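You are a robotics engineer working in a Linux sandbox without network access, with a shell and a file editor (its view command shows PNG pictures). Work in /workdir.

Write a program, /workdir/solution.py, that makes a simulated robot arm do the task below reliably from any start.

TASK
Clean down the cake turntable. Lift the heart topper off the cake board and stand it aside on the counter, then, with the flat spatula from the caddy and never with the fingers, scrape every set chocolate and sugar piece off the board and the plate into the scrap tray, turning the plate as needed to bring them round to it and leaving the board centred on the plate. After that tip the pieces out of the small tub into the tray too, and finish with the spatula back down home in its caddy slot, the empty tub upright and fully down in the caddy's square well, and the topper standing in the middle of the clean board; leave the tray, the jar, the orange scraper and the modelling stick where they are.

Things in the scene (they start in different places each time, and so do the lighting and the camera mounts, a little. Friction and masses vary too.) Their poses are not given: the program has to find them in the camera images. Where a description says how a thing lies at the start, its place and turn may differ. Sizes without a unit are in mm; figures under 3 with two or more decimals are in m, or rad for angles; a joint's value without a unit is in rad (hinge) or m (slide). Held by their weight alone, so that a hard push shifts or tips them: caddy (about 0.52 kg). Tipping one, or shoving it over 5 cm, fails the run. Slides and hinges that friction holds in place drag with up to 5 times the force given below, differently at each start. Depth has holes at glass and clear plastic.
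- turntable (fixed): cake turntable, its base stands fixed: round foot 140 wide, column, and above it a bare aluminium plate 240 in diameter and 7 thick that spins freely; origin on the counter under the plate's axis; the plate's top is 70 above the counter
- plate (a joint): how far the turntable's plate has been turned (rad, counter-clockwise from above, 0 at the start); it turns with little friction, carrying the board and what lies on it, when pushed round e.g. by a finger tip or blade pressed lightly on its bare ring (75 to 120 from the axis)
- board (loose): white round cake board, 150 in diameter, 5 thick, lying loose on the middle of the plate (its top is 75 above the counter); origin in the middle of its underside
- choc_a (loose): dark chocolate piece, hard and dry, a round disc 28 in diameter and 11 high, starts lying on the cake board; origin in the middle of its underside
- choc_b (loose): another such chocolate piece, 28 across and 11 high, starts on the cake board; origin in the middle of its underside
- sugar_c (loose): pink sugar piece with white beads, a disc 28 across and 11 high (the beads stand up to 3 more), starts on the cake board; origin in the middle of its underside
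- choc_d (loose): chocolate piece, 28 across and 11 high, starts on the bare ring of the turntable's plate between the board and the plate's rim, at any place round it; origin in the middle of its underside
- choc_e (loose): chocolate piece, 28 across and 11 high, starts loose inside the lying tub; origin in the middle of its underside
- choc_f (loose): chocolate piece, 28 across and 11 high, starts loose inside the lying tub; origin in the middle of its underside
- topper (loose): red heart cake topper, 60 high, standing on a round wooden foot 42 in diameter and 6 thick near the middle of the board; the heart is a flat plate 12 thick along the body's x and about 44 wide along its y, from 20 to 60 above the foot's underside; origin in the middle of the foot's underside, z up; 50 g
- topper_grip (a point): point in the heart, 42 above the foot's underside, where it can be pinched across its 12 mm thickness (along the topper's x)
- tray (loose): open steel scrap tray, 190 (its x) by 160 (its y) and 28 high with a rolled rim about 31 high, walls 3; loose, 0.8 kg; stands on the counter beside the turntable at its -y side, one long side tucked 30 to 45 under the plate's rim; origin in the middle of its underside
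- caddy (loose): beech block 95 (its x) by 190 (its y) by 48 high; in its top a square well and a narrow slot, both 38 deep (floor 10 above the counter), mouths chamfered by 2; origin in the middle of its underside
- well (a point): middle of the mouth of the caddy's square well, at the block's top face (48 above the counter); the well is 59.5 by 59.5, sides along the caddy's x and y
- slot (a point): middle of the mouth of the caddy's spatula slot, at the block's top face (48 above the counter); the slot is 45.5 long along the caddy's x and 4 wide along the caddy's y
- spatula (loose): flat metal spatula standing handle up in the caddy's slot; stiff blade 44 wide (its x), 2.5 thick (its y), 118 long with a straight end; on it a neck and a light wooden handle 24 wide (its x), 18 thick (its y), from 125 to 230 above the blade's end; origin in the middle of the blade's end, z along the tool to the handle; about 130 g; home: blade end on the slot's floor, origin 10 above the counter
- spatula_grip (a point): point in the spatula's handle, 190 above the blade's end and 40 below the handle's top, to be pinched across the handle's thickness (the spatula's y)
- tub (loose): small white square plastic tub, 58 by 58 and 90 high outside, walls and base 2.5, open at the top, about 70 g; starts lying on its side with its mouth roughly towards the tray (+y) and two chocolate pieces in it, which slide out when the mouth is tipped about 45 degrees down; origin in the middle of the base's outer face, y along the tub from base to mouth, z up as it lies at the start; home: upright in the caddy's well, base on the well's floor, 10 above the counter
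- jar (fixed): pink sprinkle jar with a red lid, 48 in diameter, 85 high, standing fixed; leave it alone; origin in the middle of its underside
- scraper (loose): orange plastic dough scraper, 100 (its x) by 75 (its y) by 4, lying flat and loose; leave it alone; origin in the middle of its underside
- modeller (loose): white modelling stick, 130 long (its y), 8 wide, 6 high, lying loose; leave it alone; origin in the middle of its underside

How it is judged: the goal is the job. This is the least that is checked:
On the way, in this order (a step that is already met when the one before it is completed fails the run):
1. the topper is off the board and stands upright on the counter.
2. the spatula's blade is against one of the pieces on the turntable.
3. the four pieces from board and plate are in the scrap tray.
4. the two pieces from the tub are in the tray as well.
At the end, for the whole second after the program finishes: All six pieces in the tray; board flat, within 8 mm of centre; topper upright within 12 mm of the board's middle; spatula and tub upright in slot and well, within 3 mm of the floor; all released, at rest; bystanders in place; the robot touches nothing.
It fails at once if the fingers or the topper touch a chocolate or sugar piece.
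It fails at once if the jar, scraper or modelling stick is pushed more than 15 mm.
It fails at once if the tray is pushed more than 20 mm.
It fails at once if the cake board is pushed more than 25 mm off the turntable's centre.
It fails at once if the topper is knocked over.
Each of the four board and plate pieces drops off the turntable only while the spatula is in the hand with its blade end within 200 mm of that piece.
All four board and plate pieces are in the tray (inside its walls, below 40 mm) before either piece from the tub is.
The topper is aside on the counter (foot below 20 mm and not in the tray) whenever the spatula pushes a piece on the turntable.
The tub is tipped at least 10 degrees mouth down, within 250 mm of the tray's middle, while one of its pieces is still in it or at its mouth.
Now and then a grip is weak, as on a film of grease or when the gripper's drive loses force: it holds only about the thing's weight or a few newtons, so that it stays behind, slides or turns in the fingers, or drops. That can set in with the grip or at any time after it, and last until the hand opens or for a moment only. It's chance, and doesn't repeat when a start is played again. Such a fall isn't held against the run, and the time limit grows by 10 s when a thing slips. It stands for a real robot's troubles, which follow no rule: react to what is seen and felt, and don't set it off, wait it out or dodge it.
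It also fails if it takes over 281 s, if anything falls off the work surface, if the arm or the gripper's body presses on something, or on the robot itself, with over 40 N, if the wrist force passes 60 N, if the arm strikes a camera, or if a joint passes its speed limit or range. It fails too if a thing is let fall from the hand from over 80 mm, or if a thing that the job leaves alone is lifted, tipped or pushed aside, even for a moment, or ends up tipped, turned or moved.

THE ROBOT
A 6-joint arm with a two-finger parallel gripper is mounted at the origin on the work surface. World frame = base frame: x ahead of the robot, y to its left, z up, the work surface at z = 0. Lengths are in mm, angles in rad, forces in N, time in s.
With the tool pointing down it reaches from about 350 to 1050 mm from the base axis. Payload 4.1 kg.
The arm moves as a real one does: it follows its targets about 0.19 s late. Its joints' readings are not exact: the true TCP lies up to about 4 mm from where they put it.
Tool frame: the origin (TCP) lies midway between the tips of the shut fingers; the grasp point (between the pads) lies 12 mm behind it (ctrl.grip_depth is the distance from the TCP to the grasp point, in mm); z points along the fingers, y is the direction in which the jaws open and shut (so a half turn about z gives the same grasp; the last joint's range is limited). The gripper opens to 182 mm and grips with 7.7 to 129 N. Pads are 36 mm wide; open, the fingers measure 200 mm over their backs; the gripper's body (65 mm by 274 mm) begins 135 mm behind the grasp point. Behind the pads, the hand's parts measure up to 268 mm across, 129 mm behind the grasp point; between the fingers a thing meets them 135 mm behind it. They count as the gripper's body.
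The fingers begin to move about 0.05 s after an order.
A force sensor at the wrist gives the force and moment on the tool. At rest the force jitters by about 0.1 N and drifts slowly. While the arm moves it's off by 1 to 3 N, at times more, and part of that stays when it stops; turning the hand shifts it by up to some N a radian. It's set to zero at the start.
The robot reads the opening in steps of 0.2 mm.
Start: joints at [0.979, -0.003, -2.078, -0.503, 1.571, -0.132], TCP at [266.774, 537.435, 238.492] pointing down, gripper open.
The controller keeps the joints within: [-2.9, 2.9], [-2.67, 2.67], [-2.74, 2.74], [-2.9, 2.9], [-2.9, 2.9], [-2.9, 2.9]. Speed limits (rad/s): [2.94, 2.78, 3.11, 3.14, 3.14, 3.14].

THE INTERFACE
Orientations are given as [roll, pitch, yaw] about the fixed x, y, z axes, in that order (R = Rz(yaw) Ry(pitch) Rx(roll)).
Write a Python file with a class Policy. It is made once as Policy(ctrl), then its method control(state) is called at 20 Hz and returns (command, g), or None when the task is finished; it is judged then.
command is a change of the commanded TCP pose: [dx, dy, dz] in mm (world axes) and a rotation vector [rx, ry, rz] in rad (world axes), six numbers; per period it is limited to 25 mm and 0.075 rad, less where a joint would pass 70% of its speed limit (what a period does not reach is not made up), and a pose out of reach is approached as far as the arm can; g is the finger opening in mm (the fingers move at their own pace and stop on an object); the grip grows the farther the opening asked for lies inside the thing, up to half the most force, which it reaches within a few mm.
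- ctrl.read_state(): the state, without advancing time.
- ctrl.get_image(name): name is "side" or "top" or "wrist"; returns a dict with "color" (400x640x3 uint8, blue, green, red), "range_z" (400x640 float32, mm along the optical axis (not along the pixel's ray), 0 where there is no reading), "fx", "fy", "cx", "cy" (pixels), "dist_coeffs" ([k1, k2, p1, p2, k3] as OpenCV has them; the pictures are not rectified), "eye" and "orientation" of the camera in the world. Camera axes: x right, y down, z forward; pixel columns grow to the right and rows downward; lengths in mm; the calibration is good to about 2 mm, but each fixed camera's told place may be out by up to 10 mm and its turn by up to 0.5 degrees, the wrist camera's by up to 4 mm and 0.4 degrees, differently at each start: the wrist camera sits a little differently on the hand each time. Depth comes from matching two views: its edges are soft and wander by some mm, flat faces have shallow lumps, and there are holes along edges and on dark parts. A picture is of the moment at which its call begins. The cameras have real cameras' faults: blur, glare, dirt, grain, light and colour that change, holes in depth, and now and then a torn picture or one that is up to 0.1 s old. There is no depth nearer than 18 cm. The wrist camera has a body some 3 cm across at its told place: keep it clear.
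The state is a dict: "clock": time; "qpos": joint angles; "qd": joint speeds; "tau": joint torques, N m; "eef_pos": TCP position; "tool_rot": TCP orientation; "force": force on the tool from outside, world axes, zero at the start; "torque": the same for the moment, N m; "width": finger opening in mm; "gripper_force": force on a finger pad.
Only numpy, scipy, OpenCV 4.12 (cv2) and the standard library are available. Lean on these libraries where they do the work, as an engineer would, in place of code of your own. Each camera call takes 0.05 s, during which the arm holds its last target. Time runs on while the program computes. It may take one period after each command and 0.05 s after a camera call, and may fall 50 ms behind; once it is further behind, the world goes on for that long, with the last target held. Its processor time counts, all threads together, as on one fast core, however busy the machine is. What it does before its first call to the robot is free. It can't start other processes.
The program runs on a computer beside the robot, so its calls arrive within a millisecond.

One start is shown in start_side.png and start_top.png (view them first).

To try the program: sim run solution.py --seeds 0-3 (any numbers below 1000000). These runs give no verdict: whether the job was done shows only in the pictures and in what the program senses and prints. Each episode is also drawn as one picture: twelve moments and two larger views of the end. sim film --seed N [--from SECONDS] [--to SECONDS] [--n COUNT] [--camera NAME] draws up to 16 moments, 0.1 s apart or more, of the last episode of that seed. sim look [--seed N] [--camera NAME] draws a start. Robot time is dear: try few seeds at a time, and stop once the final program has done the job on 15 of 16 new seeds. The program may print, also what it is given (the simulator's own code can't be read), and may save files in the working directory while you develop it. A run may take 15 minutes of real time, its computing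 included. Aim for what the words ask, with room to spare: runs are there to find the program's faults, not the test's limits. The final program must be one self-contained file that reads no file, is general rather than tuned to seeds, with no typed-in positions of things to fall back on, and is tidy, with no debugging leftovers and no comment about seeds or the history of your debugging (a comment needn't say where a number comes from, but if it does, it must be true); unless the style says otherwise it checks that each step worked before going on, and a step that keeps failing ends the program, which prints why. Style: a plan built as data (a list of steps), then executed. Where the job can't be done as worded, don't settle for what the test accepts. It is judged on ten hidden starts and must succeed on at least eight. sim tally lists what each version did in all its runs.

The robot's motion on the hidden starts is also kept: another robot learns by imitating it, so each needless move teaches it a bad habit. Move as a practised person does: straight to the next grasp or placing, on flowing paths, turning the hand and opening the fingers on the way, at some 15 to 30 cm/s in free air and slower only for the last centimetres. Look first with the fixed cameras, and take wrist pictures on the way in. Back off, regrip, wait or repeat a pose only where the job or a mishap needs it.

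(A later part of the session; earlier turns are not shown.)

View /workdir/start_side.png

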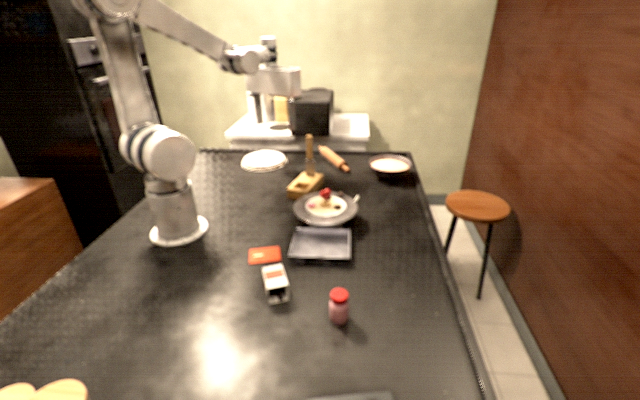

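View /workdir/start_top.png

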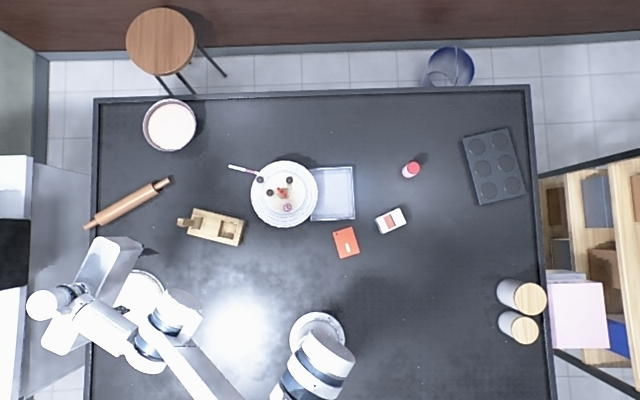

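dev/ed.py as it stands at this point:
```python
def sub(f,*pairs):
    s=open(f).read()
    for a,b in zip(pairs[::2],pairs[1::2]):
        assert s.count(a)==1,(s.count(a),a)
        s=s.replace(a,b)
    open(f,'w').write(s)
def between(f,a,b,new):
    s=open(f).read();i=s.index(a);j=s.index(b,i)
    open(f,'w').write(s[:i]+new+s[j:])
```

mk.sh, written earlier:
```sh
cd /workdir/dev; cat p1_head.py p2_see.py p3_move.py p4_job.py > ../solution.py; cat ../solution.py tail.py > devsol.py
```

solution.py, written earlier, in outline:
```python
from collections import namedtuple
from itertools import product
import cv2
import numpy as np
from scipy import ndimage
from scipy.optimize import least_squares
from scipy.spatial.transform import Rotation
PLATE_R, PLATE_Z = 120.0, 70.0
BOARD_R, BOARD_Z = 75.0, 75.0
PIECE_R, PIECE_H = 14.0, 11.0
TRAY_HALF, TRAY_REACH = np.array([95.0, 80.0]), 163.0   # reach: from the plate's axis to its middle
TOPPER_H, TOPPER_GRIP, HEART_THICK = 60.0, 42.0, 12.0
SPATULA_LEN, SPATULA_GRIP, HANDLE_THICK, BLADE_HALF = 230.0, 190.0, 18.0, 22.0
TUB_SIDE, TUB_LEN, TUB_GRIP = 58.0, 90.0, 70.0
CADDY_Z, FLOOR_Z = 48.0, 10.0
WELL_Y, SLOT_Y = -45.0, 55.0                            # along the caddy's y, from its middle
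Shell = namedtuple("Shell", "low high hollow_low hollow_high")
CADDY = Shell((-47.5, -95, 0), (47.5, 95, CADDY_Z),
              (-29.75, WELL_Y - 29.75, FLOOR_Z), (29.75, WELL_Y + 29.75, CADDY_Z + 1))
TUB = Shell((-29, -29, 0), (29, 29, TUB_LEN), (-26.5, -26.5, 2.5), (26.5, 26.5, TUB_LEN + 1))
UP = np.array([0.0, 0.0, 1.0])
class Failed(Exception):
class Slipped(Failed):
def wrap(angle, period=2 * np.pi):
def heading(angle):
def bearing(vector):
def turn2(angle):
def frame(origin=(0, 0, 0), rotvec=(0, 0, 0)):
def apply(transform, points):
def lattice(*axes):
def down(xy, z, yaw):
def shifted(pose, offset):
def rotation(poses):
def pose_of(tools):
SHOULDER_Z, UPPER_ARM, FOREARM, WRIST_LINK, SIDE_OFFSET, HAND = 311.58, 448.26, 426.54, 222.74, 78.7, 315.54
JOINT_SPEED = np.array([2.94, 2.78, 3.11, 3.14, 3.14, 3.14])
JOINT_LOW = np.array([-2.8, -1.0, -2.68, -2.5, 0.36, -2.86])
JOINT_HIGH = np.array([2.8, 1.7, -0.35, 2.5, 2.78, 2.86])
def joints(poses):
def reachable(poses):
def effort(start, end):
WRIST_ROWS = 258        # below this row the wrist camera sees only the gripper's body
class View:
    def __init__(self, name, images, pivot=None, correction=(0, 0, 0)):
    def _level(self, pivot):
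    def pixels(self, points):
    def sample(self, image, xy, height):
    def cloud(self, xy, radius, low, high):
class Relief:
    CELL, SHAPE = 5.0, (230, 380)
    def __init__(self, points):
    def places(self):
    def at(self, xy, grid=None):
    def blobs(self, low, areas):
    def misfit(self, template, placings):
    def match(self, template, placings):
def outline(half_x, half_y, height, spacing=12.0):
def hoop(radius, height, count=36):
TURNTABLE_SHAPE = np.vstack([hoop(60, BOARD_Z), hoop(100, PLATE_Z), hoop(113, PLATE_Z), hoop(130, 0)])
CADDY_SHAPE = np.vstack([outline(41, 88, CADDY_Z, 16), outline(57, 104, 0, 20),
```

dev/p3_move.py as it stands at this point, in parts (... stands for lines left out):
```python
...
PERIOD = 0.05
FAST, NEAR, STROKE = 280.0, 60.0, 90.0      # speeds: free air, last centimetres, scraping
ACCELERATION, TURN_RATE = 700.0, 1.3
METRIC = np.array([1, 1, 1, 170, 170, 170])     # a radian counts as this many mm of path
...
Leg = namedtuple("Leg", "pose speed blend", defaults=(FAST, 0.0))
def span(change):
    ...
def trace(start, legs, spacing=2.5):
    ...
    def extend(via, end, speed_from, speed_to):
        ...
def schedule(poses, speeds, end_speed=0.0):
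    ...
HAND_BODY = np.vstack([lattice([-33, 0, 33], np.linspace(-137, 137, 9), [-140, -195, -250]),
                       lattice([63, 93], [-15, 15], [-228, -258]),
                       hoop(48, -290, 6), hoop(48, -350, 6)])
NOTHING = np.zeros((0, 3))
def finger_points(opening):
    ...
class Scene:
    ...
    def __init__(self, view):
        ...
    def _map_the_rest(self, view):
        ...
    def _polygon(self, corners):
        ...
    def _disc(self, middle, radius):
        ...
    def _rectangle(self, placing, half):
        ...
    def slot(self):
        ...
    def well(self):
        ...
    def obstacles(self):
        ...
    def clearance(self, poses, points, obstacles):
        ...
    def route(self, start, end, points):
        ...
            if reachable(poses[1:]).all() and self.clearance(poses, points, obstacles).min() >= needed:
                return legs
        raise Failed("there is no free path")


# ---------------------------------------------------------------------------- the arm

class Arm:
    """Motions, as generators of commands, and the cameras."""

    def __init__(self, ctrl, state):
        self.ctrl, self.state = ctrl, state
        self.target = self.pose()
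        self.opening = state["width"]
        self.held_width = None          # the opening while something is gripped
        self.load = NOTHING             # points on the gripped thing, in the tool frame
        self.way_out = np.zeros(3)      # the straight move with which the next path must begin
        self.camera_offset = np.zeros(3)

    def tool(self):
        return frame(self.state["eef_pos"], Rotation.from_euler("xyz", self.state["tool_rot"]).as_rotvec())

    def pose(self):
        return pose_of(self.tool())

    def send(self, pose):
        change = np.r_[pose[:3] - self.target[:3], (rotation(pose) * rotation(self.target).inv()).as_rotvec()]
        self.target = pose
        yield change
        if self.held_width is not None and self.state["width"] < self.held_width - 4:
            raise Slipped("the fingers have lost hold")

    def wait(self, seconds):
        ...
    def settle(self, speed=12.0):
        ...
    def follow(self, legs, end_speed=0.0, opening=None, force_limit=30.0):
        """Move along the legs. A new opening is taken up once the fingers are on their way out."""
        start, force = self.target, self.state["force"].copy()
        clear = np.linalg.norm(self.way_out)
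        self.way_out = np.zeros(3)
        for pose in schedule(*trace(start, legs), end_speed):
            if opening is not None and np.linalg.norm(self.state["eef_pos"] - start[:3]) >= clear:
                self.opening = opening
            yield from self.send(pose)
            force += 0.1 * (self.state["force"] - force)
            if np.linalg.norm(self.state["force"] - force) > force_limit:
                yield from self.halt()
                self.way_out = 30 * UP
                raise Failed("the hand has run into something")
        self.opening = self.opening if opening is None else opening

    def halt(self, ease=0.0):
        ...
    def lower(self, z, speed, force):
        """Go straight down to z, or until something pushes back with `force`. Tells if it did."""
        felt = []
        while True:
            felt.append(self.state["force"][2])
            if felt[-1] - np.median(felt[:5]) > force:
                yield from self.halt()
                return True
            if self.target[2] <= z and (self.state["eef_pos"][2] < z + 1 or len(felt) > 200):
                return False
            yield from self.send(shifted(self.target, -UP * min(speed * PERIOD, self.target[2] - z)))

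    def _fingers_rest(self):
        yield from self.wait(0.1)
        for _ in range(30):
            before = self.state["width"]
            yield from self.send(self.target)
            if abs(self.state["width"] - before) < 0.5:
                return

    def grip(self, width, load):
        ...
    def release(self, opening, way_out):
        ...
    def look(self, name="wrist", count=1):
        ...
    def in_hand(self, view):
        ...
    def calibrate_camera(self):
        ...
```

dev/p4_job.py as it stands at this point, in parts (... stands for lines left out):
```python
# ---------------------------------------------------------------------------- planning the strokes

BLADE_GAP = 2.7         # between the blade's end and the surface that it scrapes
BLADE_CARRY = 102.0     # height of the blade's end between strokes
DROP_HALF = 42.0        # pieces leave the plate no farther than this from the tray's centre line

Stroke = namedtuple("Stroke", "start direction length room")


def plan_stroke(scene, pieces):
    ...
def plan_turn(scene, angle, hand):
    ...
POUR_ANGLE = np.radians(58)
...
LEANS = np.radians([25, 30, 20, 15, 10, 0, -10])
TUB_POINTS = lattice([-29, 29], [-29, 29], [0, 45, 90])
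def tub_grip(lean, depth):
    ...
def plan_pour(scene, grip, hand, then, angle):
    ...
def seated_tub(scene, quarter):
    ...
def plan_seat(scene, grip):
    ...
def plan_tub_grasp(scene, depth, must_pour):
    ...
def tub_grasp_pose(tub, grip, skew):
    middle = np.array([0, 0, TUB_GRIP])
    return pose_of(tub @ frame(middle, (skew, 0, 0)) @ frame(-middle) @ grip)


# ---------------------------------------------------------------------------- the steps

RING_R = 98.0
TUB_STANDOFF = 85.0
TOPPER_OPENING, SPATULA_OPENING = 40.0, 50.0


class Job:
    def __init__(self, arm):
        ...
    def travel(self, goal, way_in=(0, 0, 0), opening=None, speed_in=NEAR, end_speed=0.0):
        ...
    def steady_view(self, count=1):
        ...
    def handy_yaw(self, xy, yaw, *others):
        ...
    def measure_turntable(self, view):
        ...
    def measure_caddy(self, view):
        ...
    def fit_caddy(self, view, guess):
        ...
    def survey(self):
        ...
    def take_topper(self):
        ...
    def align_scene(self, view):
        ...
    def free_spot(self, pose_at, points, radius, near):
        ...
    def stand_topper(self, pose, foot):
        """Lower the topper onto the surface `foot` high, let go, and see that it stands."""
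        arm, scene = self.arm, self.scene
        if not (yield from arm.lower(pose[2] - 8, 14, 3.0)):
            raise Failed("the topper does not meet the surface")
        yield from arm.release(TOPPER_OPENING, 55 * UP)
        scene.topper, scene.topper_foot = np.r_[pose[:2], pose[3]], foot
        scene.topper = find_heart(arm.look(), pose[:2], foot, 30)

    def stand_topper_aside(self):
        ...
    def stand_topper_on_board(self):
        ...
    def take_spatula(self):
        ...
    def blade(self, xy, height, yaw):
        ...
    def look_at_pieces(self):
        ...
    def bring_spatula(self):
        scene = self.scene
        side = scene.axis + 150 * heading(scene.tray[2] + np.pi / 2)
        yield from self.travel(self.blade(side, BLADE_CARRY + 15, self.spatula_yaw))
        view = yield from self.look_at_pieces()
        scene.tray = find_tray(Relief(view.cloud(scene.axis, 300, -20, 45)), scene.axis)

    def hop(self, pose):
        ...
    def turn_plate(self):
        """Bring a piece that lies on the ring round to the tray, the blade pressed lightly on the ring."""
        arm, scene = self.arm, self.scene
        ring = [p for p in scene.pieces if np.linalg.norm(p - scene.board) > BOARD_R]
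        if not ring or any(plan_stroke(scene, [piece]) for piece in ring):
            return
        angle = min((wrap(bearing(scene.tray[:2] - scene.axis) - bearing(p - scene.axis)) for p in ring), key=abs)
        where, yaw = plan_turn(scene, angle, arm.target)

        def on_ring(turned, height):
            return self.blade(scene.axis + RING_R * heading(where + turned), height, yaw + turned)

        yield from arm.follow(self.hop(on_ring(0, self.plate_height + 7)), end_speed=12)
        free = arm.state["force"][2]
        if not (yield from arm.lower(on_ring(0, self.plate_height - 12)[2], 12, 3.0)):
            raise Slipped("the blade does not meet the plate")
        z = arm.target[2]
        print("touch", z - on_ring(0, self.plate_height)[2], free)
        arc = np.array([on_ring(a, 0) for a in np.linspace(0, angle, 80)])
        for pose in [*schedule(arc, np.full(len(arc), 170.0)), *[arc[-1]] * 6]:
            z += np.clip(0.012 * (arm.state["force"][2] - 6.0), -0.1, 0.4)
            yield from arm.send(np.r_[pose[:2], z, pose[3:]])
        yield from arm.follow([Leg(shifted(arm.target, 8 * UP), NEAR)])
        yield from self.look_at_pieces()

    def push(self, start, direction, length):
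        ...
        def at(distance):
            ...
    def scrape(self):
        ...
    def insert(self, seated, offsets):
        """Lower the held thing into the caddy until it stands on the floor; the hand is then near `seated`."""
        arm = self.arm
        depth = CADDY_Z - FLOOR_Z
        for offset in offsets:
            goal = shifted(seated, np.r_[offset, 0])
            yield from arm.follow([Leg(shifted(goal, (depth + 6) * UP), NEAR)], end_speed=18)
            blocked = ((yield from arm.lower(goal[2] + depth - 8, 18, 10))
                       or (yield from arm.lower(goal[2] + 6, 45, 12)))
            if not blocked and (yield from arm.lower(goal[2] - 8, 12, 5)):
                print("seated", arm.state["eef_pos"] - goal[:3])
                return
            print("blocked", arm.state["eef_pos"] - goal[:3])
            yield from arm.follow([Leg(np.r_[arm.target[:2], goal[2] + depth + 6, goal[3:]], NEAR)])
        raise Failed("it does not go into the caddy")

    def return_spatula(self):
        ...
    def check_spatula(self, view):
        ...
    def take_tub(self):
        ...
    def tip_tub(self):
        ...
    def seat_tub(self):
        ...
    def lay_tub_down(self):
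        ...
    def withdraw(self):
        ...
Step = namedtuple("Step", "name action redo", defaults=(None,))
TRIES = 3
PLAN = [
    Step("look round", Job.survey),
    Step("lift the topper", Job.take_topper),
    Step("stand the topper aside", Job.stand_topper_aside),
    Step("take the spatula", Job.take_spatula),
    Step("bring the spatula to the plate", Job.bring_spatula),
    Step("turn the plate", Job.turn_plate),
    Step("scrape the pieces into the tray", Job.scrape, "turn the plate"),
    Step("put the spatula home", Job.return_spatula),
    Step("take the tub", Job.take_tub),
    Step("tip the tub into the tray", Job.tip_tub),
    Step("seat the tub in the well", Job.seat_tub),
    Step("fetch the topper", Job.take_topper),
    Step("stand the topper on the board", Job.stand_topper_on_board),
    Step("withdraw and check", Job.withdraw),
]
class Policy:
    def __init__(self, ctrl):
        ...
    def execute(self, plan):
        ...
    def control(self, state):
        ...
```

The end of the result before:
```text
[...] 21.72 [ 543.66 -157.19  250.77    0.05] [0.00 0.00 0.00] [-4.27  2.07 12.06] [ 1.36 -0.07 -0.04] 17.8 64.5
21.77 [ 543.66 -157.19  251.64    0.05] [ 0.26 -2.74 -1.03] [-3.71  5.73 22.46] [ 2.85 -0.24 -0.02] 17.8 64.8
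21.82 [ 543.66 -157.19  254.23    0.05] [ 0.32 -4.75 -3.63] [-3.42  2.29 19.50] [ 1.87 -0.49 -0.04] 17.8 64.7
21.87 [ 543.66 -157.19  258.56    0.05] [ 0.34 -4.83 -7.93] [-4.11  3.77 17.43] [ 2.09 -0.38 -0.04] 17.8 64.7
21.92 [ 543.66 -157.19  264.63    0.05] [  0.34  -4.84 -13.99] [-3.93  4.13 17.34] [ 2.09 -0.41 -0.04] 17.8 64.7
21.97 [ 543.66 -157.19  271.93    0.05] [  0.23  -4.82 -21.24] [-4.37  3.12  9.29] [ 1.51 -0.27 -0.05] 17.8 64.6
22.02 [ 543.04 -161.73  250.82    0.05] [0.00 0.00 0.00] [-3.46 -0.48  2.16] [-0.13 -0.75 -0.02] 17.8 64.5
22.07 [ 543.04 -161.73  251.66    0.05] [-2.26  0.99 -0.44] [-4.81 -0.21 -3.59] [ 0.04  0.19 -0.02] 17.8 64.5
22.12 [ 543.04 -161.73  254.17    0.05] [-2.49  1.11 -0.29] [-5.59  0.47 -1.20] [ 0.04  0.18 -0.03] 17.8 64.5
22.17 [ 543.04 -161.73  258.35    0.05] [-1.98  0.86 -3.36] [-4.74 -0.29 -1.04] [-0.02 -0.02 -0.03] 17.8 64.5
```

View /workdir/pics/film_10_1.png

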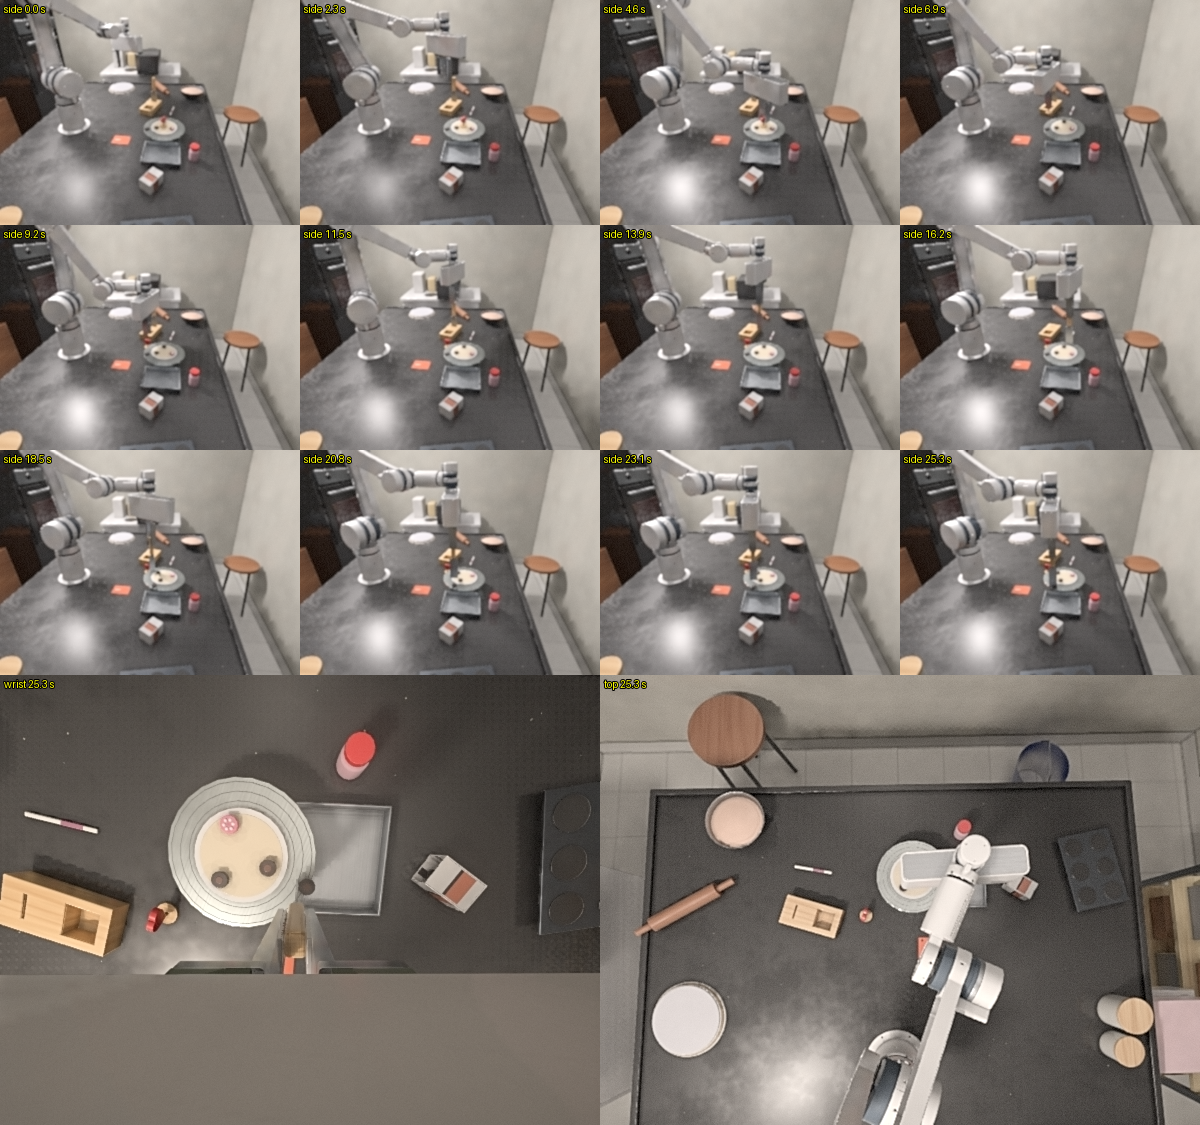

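```bash
cd /workdir/dev; cat > sv.py <<'E'
import sys;sys.path.insert(0,'..')
from solution import *
import pickle,glob,os
from scipy.signal import lfilter
np.set_printoptions(suppress=True,precision=3,linewidth=190)
f=sorted(glob.glob('../data/run_*'),key=os.path.getmtime)[-1]
log,ims,off=pickle.load(open(f,'rb'))
t=np.array([l[0]['clock'] for l in log]);Q=np.array([l[0]['qpos'] for l in log]);C=joints(np.array([l[1] for l in log]));V=np.array([l[0]['qd'] for l in log]);TAU=np.array([l[0]['tau'] for l in log])
ts=np.r_[t[1:]-0.05,t[-1]]  # when the command was really sent
T=np.arange(0,t[-1],.005)
def lin(j,d,a,b):
    u=C[np.clip(np.searchsorted(ts,T-d,side='right')-1,0,None),j]-C[0,j]
    for k in(a,b):
        al=1-np.exp(-.005/abs(k));u=lfilter([al],[1,al-1],u)
    return np.interp(t,T,u)+C[0,j]
img=np.full((1500,1900,3),255,np.uint8)
for j in range(6):
    best=min((np.mean(abs(lin(j,d,a,b)-Q[:,j]-np.median(lin(j,d,a,b)-Q[:,j]))),d,a,b) for d in np.arange(0,.16,.01) for a in np.arange(.01,.13,.01) for b in np.arange(.01,a+.001,.01))
    print(j,np.array(best)*1000)
    e=Q[:,j]-lin(j,*best[1:]);y0=125+250*j
    cv2.line(img,(0,y0),(1900,y0),(0,0,0))
    for y,c in((e*1000*15,(0,0,255)),(np.clip(np.gradient(lin(j,*best[1:]),t)*200,-110,110),(255,0,0))):
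        cv2.polylines(img,[np.c_[t*85,y0-y].astype(np.int32)],False,c)
cv2.imwrite('../pics/a.png',img)
E
python3 sv.py
```

View /workdir/pics/a.png

```text
0 [  1.942 120.     90.     10.   ]
1 [  2.984 120.     60.     50.   ]
2 [  2.1 140.   80.   10. ]
3 [ 3.096 70.    90.    60.   ]
4 [  1.108 130.    120.    120.   ]
5 [  1.006  90.    110.     10.   ]
```

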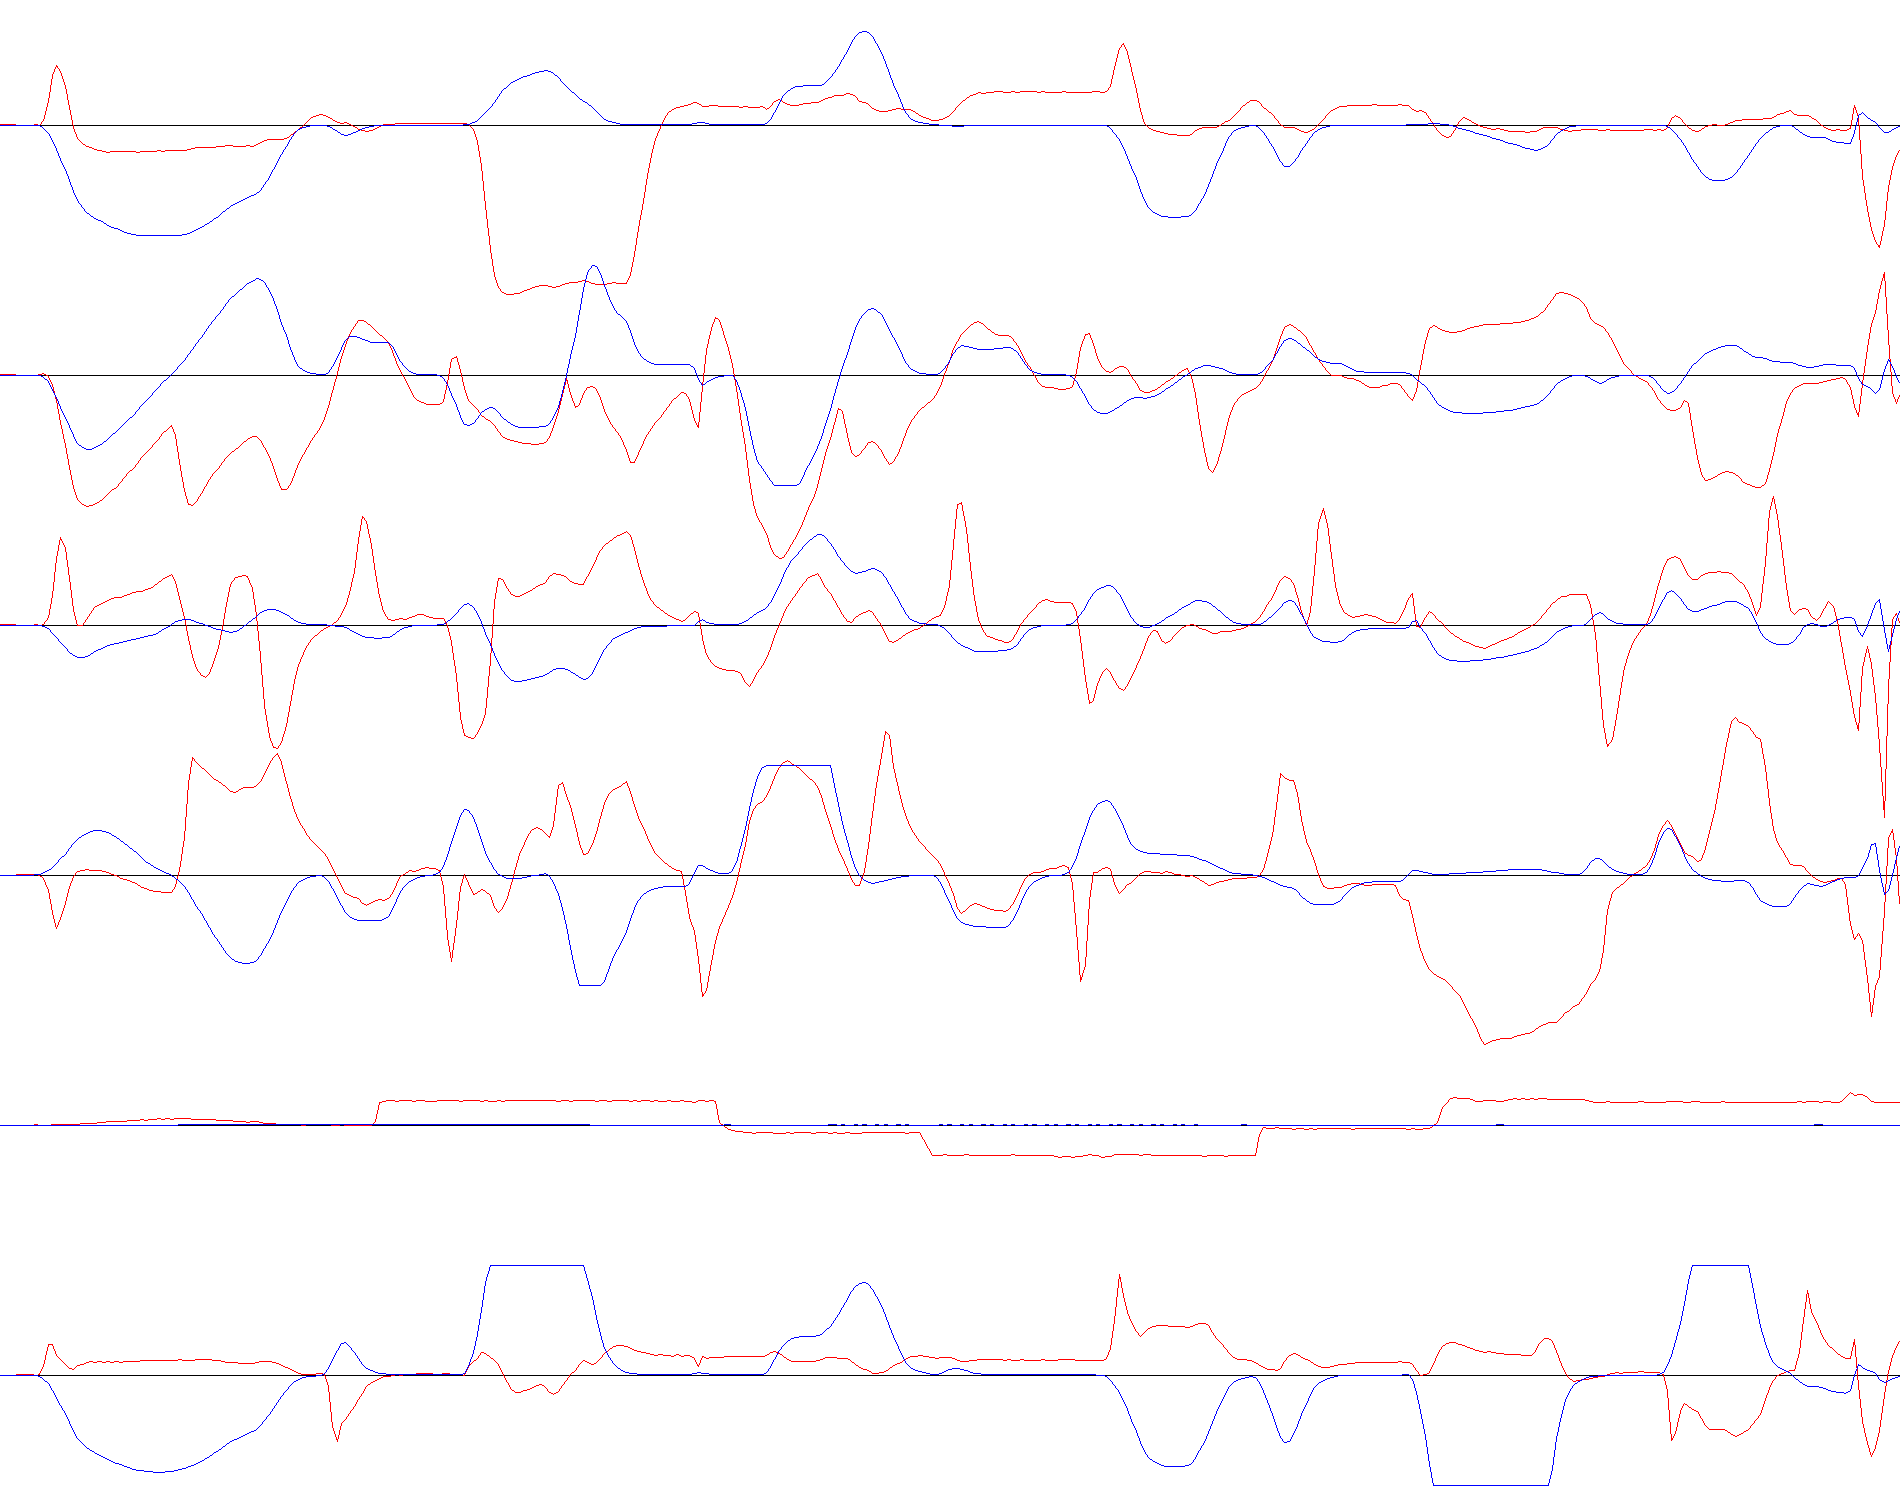

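```bash
cd /workdir/dev; cat > sv2.py <<'E'
exec(open('sv.py').read().split("img=np.full")[0])
from scipy.optimize import minimize
dt=.01;T=np.arange(0,21.6,dt);m=t<21.6
def sim(j,x,mode):
    d,a,f,k,th,b=np.abs(x)
    u=np.interp(T-d,np.repeat(ts,2)+np.tile([0,.0499],len(ts)),np.c_[np.r_[C[0,j],C[:-1,j]],C[:,j]].ravel())
    al=1-np.exp(-dt/a);r=lfilter([al],[1,al-1],u-u[0])+u[0];v=np.gradient(r,dt)
    q=r[0];I=0;o=[];bl=1-np.exp(-dt/b)
    for ri,vi,ui in zip(r.tolist(),v.tolist(),u.tolist()):
        e=ri-q+I
        if e>f:q+=(e-f)*bl
        elif e<-f:q+=(e+f)*bl
        if mode==0:g=abs(vi)<th*10
        elif mode==1:g=abs(ri-q)<th
        else:g=np.exp(-abs(vi)/(th*10))
        I+=k*(ri-q)*dt*g
        o.append(q)
    return np.interp(t[m],T,o)
for j in (0,1,2,3):
  for mode in (0,1,2):
    best=None
    for th in(.008,.02):
        x0=np.array([.06,.08,.005,5,th,.03])
        def c(y):e=sim(j,y*x0,mode)-Q[m,j];return 1000*np.sqrt(np.mean((e-np.median(e))**2))
        o=minimize(c,np.ones(6),method='Nelder-Mead',options=dict(maxfev=500,initial_simplex=np.vstack([np.ones(6),1+.4*np.eye(6)])))
        if best is None or o.fun<best[0]:best=(o.fun,o.x*x0)
    print(j,mode,round(best[0],2),best[1]*[1,1,1000,1,1000,1])
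E
time python3 sv2.py
```

```text
0 0 1.52 [0.088 0.04  5.626 2.041 0.987 0.061]
0 1 1.2 [0.084 0.107 4.865 4.799 7.237 0.018]
0 2 1.52 [0.084 0.05  5.565 2.164 1.161 0.055]
1 0 2.48 [0.094 0.057 3.621 4.898 7.008 0.042]
1 1 2.97 [ 0.084  0.105  4.231  1.287 36.285  0.011]
1 2 2.21 [0.087 0.043 3.655 9.762 2.924 0.062]
2 0 1.49 [ 0.108  0.087  4.896  2.892 14.389  0.001]
2 1 1.7 [ 0.096  0.109  6.002  4.586 20.221  0.   ]
2 2 1.63 [ 0.099  0.101  5.221  5.429 12.624  0.001]
3 0 3.09 [ 0.074  0.109  6.188  1.52  35.213 -0.001]
3 1 3.23 [ 0.063  0.123  5.545  1.569 30.097  0.01 ]
3 2 3.22 [ 0.066  0.117  5.516  1.624 63.311  0.008]

real	1m7.959s
user	1m8.325s
sys	0m0.224s
```

```bash
cd /workdir/dev; python3 - <<'E'
from ed import *
sub('p3_move.py','''        self.target = self.pose()
''','''        self.target = self.sent = down(START_TCP, START_TCP[2], self.pose()[3])
        self.turning_point = joints(self.target)[0]     # per joint, the farthest it has gone in its direction
        self.direction, self.kick = np.zeros(6), np.zeros(6)
''','''class Arm:
''','''START_TCP = (266.774, 537.435, 238.492)
# A joint that reverses sticks until its target is about this far ahead.
STICKING = np.array([0.009, 0.0065, 0.0085, 0.009, 0.006, 0.0])


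class Arm:
''')
between('p3_move.py','    def send(self','        if self.held_width is not None and','''    def _against_sticking(self, pose):
        """A fading offset to the pose that helps reversing joints to break away, so the hand stays on its path."""
        q, *probes = joints(np.vstack([pose, pose + np.diag(0.1 / METRIC)]))
        reverses = (np.abs(q - self.turning_point) > 0.0004) & (np.sign(q - self.turning_point) != self.direction)
        direction = np.where(reverses, np.sign(q - self.turning_point), self.direction)
        self.kick = 0.78 * self.kick + STICKING * (direction - self.direction) / 2
        self.turning_point = np.where((q - self.turning_point) * direction > 0, q, self.turning_point)
        self.direction = direction
        return np.linalg.lstsq((probes - q).T, self.kick, rcond=1e-3)[0] * 0.1 / METRIC

    def send(self, pose, in_contact=False):
        aim = pose if in_contact else pose + self._against_sticking(pose)
        change = np.r_[aim[:3] - self.sent[:3], (rotation(aim) * rotation(self.sent).inv()).as_rotvec()]
        self.target, self.sent = pose, aim
        yield change
''')
E
sh mk.sh; cat devsol.py - > probe2.py <<'E'

def _probe(job):
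    global STICKING
    arm=job.arm;base=STICKING.copy()
    yield from arm.follow([Leg(down((400,400),330,0.5),FAST,50),Leg(down((560,100),330,0))])
    for k in (0,1,1.4):
        STICKING=base*k;out=[]
        P=down((560,100),300,0)
        for d,sp in (((0,0,-50),60),((0,0,40),80),((0,0,-30),60),((40,-90,0),70),((0,0,30),100),((0,0,-30),60),((-45,-90,0),70),((0,0,30),100),((0,0,-30),60),((5,-100,0),70),((0,0,40),100),((0,280,0),250)):
            if not out: yield from arm.follow([Leg(P)]); yield from arm.settle()
            a=arm.target.copy();d=np.array(d,float);E=[]
            def both():
                yield from arm.follow([Leg(shifted(a,d),sp)]); yield from arm.settle()
            for c in both():
                yield c
                p=apply(arm.tool(),(0,0,178 if d[2]==0 else 0))+(UP*178 if d[2]==0 else 0)-a[:3];u=d/np.linalg.norm(d);E.append(p-u*(p@u))
            E=np.array(E);out.append('z%.1f/%.1f'%(E[:,2].min(),E[:,2].max()) if d[2]==0 else 'l%.1f'%np.linalg.norm(E,axis=1).max())
        print(k,*out)
PLAN[:]=[Step('p',_probe)]
E
cd ..; sim run dev/probe2.py --seeds 2
```

```text
seed 2: ran (46.95 s)
  peaks (forces smoothed over 0.04 s; joint_speed as a share of its limit): {'wrist_N': 2.05, 'joint_speed': 0.17}
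  printed:
    0.0 s: p
    0 l0.8 l3.9 l3.1 z-5.0/0.6 l1.7 l3.1 z-3.4/1.0 l5.5 l3.1 z-4.9/0.6 l1.7 z-0.7/5.5
    1 l2.2 l2.4 l2.1 z-2.1/0.3 l1.0 l2.1 z-1.2/0.6 l3.1 l2.1 z-2.2/0.2 l1.0 z-1.3/2.2
    1.4 l1.7 l1.9 l1.7 z-1.0/0.4 l1.2 l1.7 z-0.3/0.5 l2.1 l1.7 z-1.1/0.4 l1.2 z-1.4/1.9
    LOG 221357_5688
seed 2 drawn, picture: /workdir/pics/film_11_2.png
1 run
```

```bash
cd /workdir/dev; cat > sv3.py <<'E'
exec(open('sv.py').read().split("img=np.full")[0])
img=np.full((1000,1900,3),255,np.uint8)
for j in range(4):
    L=lin(j,.11,.07,.04);e=Q[:,j]-L;y0=125+250*j
    cv2.line(img,(0,y0),(1900,y0),(0,0,0))
    for y,c in((e*1000*15,(0,0,255)),(np.clip(np.gradient(L,t)*400,-110,110),(255,0,0))):
        cv2.polylines(img,[np.c_[t*40,y0-y].astype(np.int32)],False,c)
cv2.imwrite('../pics/a.png',img)
E
python3 sv3.py
```

View /workdir/pics/a.png

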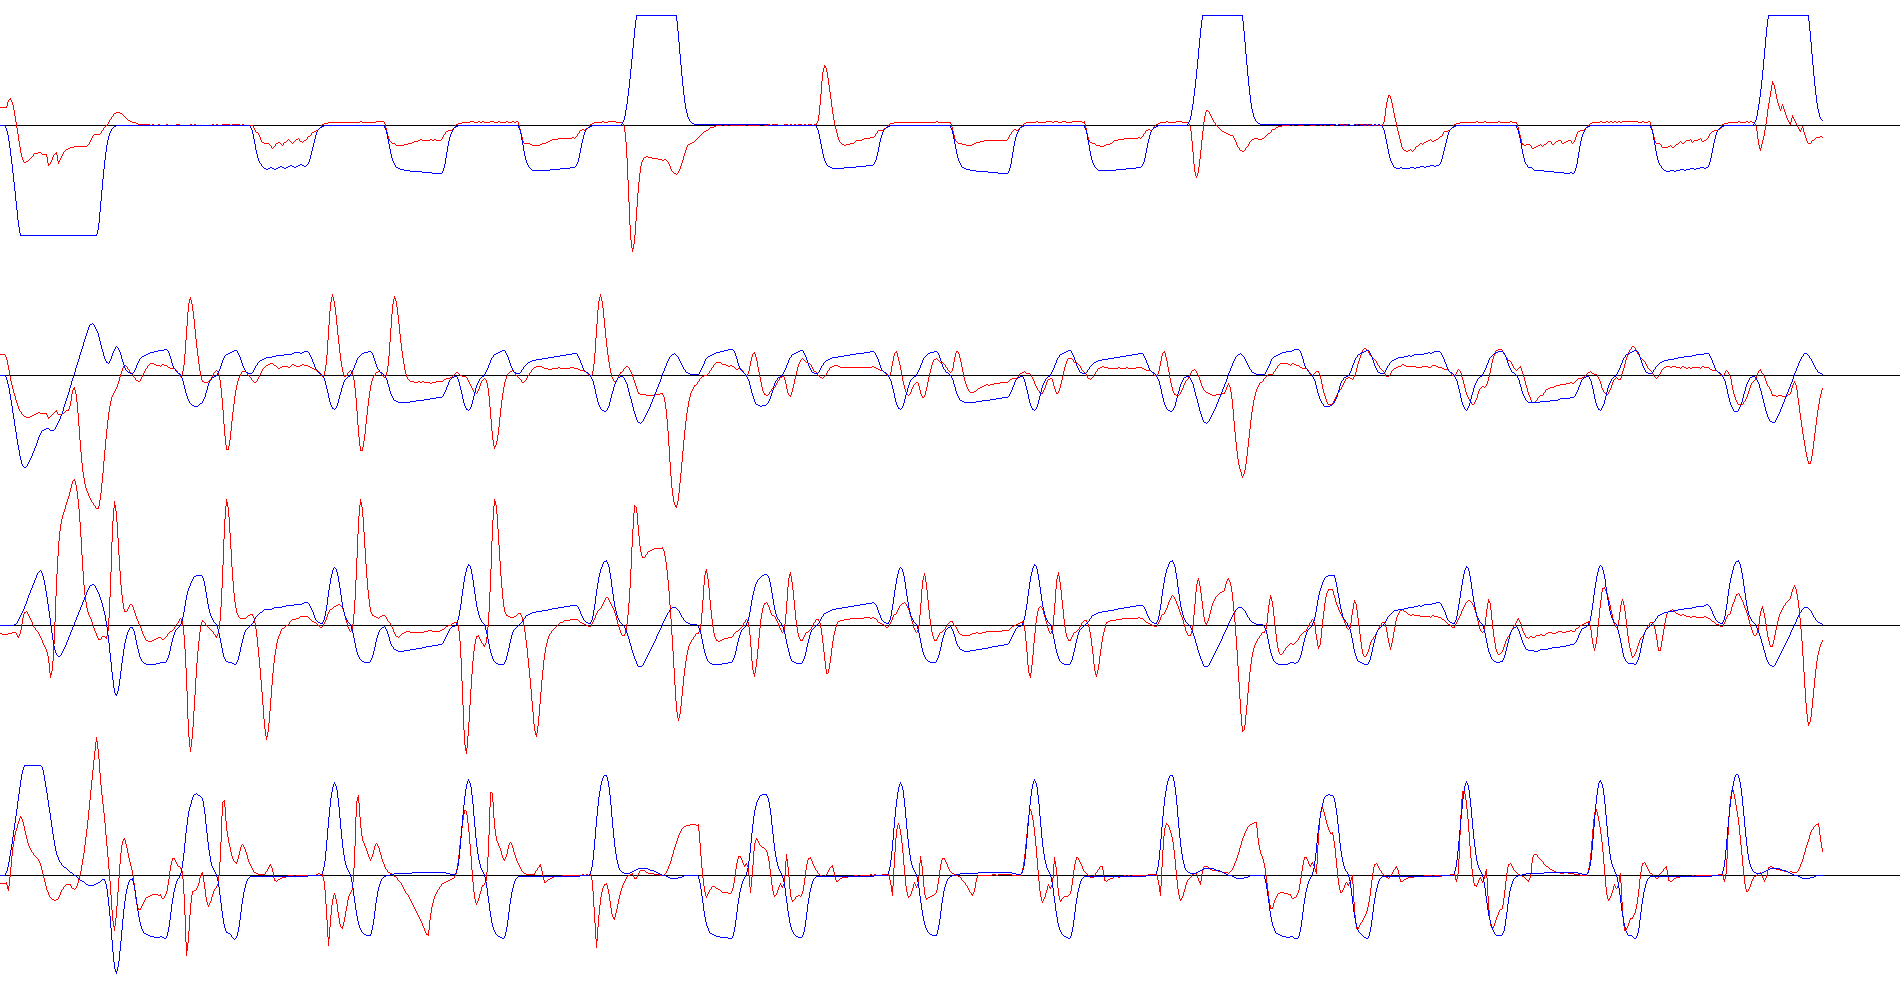

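```bash
cd /workdir/dev; python3 - <<'E'
from ed import *
sub('p3_move.py','[0.009, 0.0065, 0.0085, 0.009, 0.006, 0.0]','[0.013, 0.009, 0.013, 0.008, 0.006, 0.0]')
between('p3_move.py','    def halt(','    def _fingers_rest','''    def halt(self):
        """Stop pressing on: aim for the height at which the arm is now."""
        pose = self.target.copy()
        pose[2] = self.state["eef_pos"][2]
        yield from self.send(pose, in_contact=True)

    def lower(self, *stages):
        """Go straight down through stages of (z, speed, force). True if that force stopped the hand."""
        felt, waited = [], 0
        while waited < 6:
            felt.append(self.state["force"][2])
            _, _, force = next((s for s in stages if self.state["eef_pos"][2] > s[0]), stages[-1])
            if felt[-1] - np.median(felt[:5]) > force:
                yield from self.halt()
                return True
            speed = next((s[1] for s in stages if self.target[2] > s[0]), 0)
            waited += speed == 0
            yield from self.send(shifted(self.target, -UP * speed * PERIOD))
        return False

''')
sub('p3_move.py','''                yield from self.halt()
                self.way_out''','''                yield from self.send(np.r_[self.state["eef_pos"], self.target[3:]], in_contact=True)
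                self.way_out''')
sub('p4_job.py','BLADE_GAP = 2.7 ','BLADE_GAP = 4.0 ','arm.lower(pose[2] - 8, 14, 3.0)','arm.lower((pose[2] - 8, 14, 3.0))')
between('p4_job.py','''        free = arm.state["force"][2]''','''        yield from self.look_at_pieces()

    def push''','''        free = arm.state["force"][2]
        if not (yield from arm.lower((on_ring(0, self.plate_height - 12)[2], 12, 4.0))):
            raise Slipped("the blade does not meet the plate")
        print("touch", arm.target[2] - on_ring(0, self.plate_height)[2], free)
        self.blade_reach += arm.target[2] - on_ring(0, self.plate_height)[2]
        arc = np.array([on_ring(a, 0) for a in np.linspace(0, angle, 80)])
        for pose in [*schedule(arc, np.full(len(arc), 170.0)), *[arc[-1]] * 4]:
            z = arm.state["eef_pos"][2] + np.clip(0.13 * (arm.state["force"][2] - free - PRESS), -1.5, 3)
            yield from arm.send(np.r_[pose[:2], z, pose[3:]], in_contact=True)
        yield from arm.follow([Leg(on_ring(angle, BLADE_CARRY), 150)])
''')
sub('p4_job.py','RING_R = 98.0','RING_R, PRESS = 98.0, 11.0')
between('p4_job.py','            blocked = ((yield','                print("seated"','''            stopped = yield from arm.lower((goal[2] + depth - 6, 18, 10), (goal[2] + 6, 45, 12), (goal[2] - 8, 12, 5))
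            if stopped and arm.target[2] < goal[2] + 5:
''')
E
sh mk.sh; cd ..; time sim run dev/devsol.py --seeds 1
```

```text
seed 1: ran (74.48 s, 0.18 s of it while the program computed)
  peaks (forces smoothed over 0.04 s; joint_speed as a share of its limit): {'wrist_N': 27.28, 'joint_speed': 0.54}
  printed:
    0.0 s: look round
    0.4 s: lift the topper
    5.1 s: stand the topper aside
    8.5 s: take the spatula
    12.5 s: bring the spatula to the plate
    14.6 s: turn the plate
    touch 0.7180457426413511 -1.9711596344633302
    19.2 s: scrape the pieces into the tray
    pieces [[-46.0, 16.0], [-8.0, -97.0], [41.0, 33.0], [3.0, -46.0]] 11.918719359448854 [0.7  0.39]
    pieces [[39.0, 34.0], [1.0, -45.0], [-46.0, 19.0]] 12.0 [0.22 1.46]
    pieces [[-45.0, 19.0], [40.0, 35.0]] 12.0 [1.42 2.05]
    pieces [[40.0, 35.0]] 12.0 [0.1  2.09]
    34.2 s: put the spatula home
    blocked [ 1.37  0.63 38.46]
    blocked [ 2.18  1.17 38.5 ]
    blocked [ 1.35  0.34 37.79]
    blocked [ 1.5   0.99 38.54]
    blocked [ 1.42  0.96 38.51]
    42.2 s: could not put the spatula home: it does not go into the caddy
    42.2 s: put the spatula home
    blocked [ 1.08  0.12 38.56]
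    blocked [ 1.49  1.13 38.52]
    seated [1.03 0.14 0.51]
    handle top 679 240.73817170151762
    47.5 s: take the tub
    tub [25.    0.   57.75] [ 567.11 -428.5     1.01] 0.9658767772511848 0.25318247
    53.5 s: tip the tub into the tray
    pour [ 594.85 -279.84  117.27   -2.     -1.26    0.74] [[-0.12  0.85 -1.32  0.7   0.43  2.79]] 0
    57.9 s: seat the tub in the well
    seat [-2.49 -2.63  0.01] 0.9113862978449663 [[ 1.   -0.   -0.01 -0.3 ]
     [-0.    1.    0.    0.32]
     [ 0.01 -0.    1.   -0.02]
     [ 0.    0.    0.    1.  ]]
    seated [ 0.19 -0.67 -0.41]
    tub home 0.4410634701091133 [[ 0.96 -0.   -0.29 22.89]
     [ 0.    1.   -0.   -0.4 ]
     [ 0.29  0.    0.96 -3.88]
     [ 0.    0.    0.    1.  ]]
    64.0 s: fetch the topper
    68.2 s: stand the topper on the board
    71.8 s: withdraw and check
    final [ 0.95 -0.54] [-0.35  0.95]
    LOG 221474_6459
seed 1 drawn, picture: /workdir/pics/film_12_1.png
1 run

real	1m46.482s
user	0m0.073s
sys	0m0.013s
```

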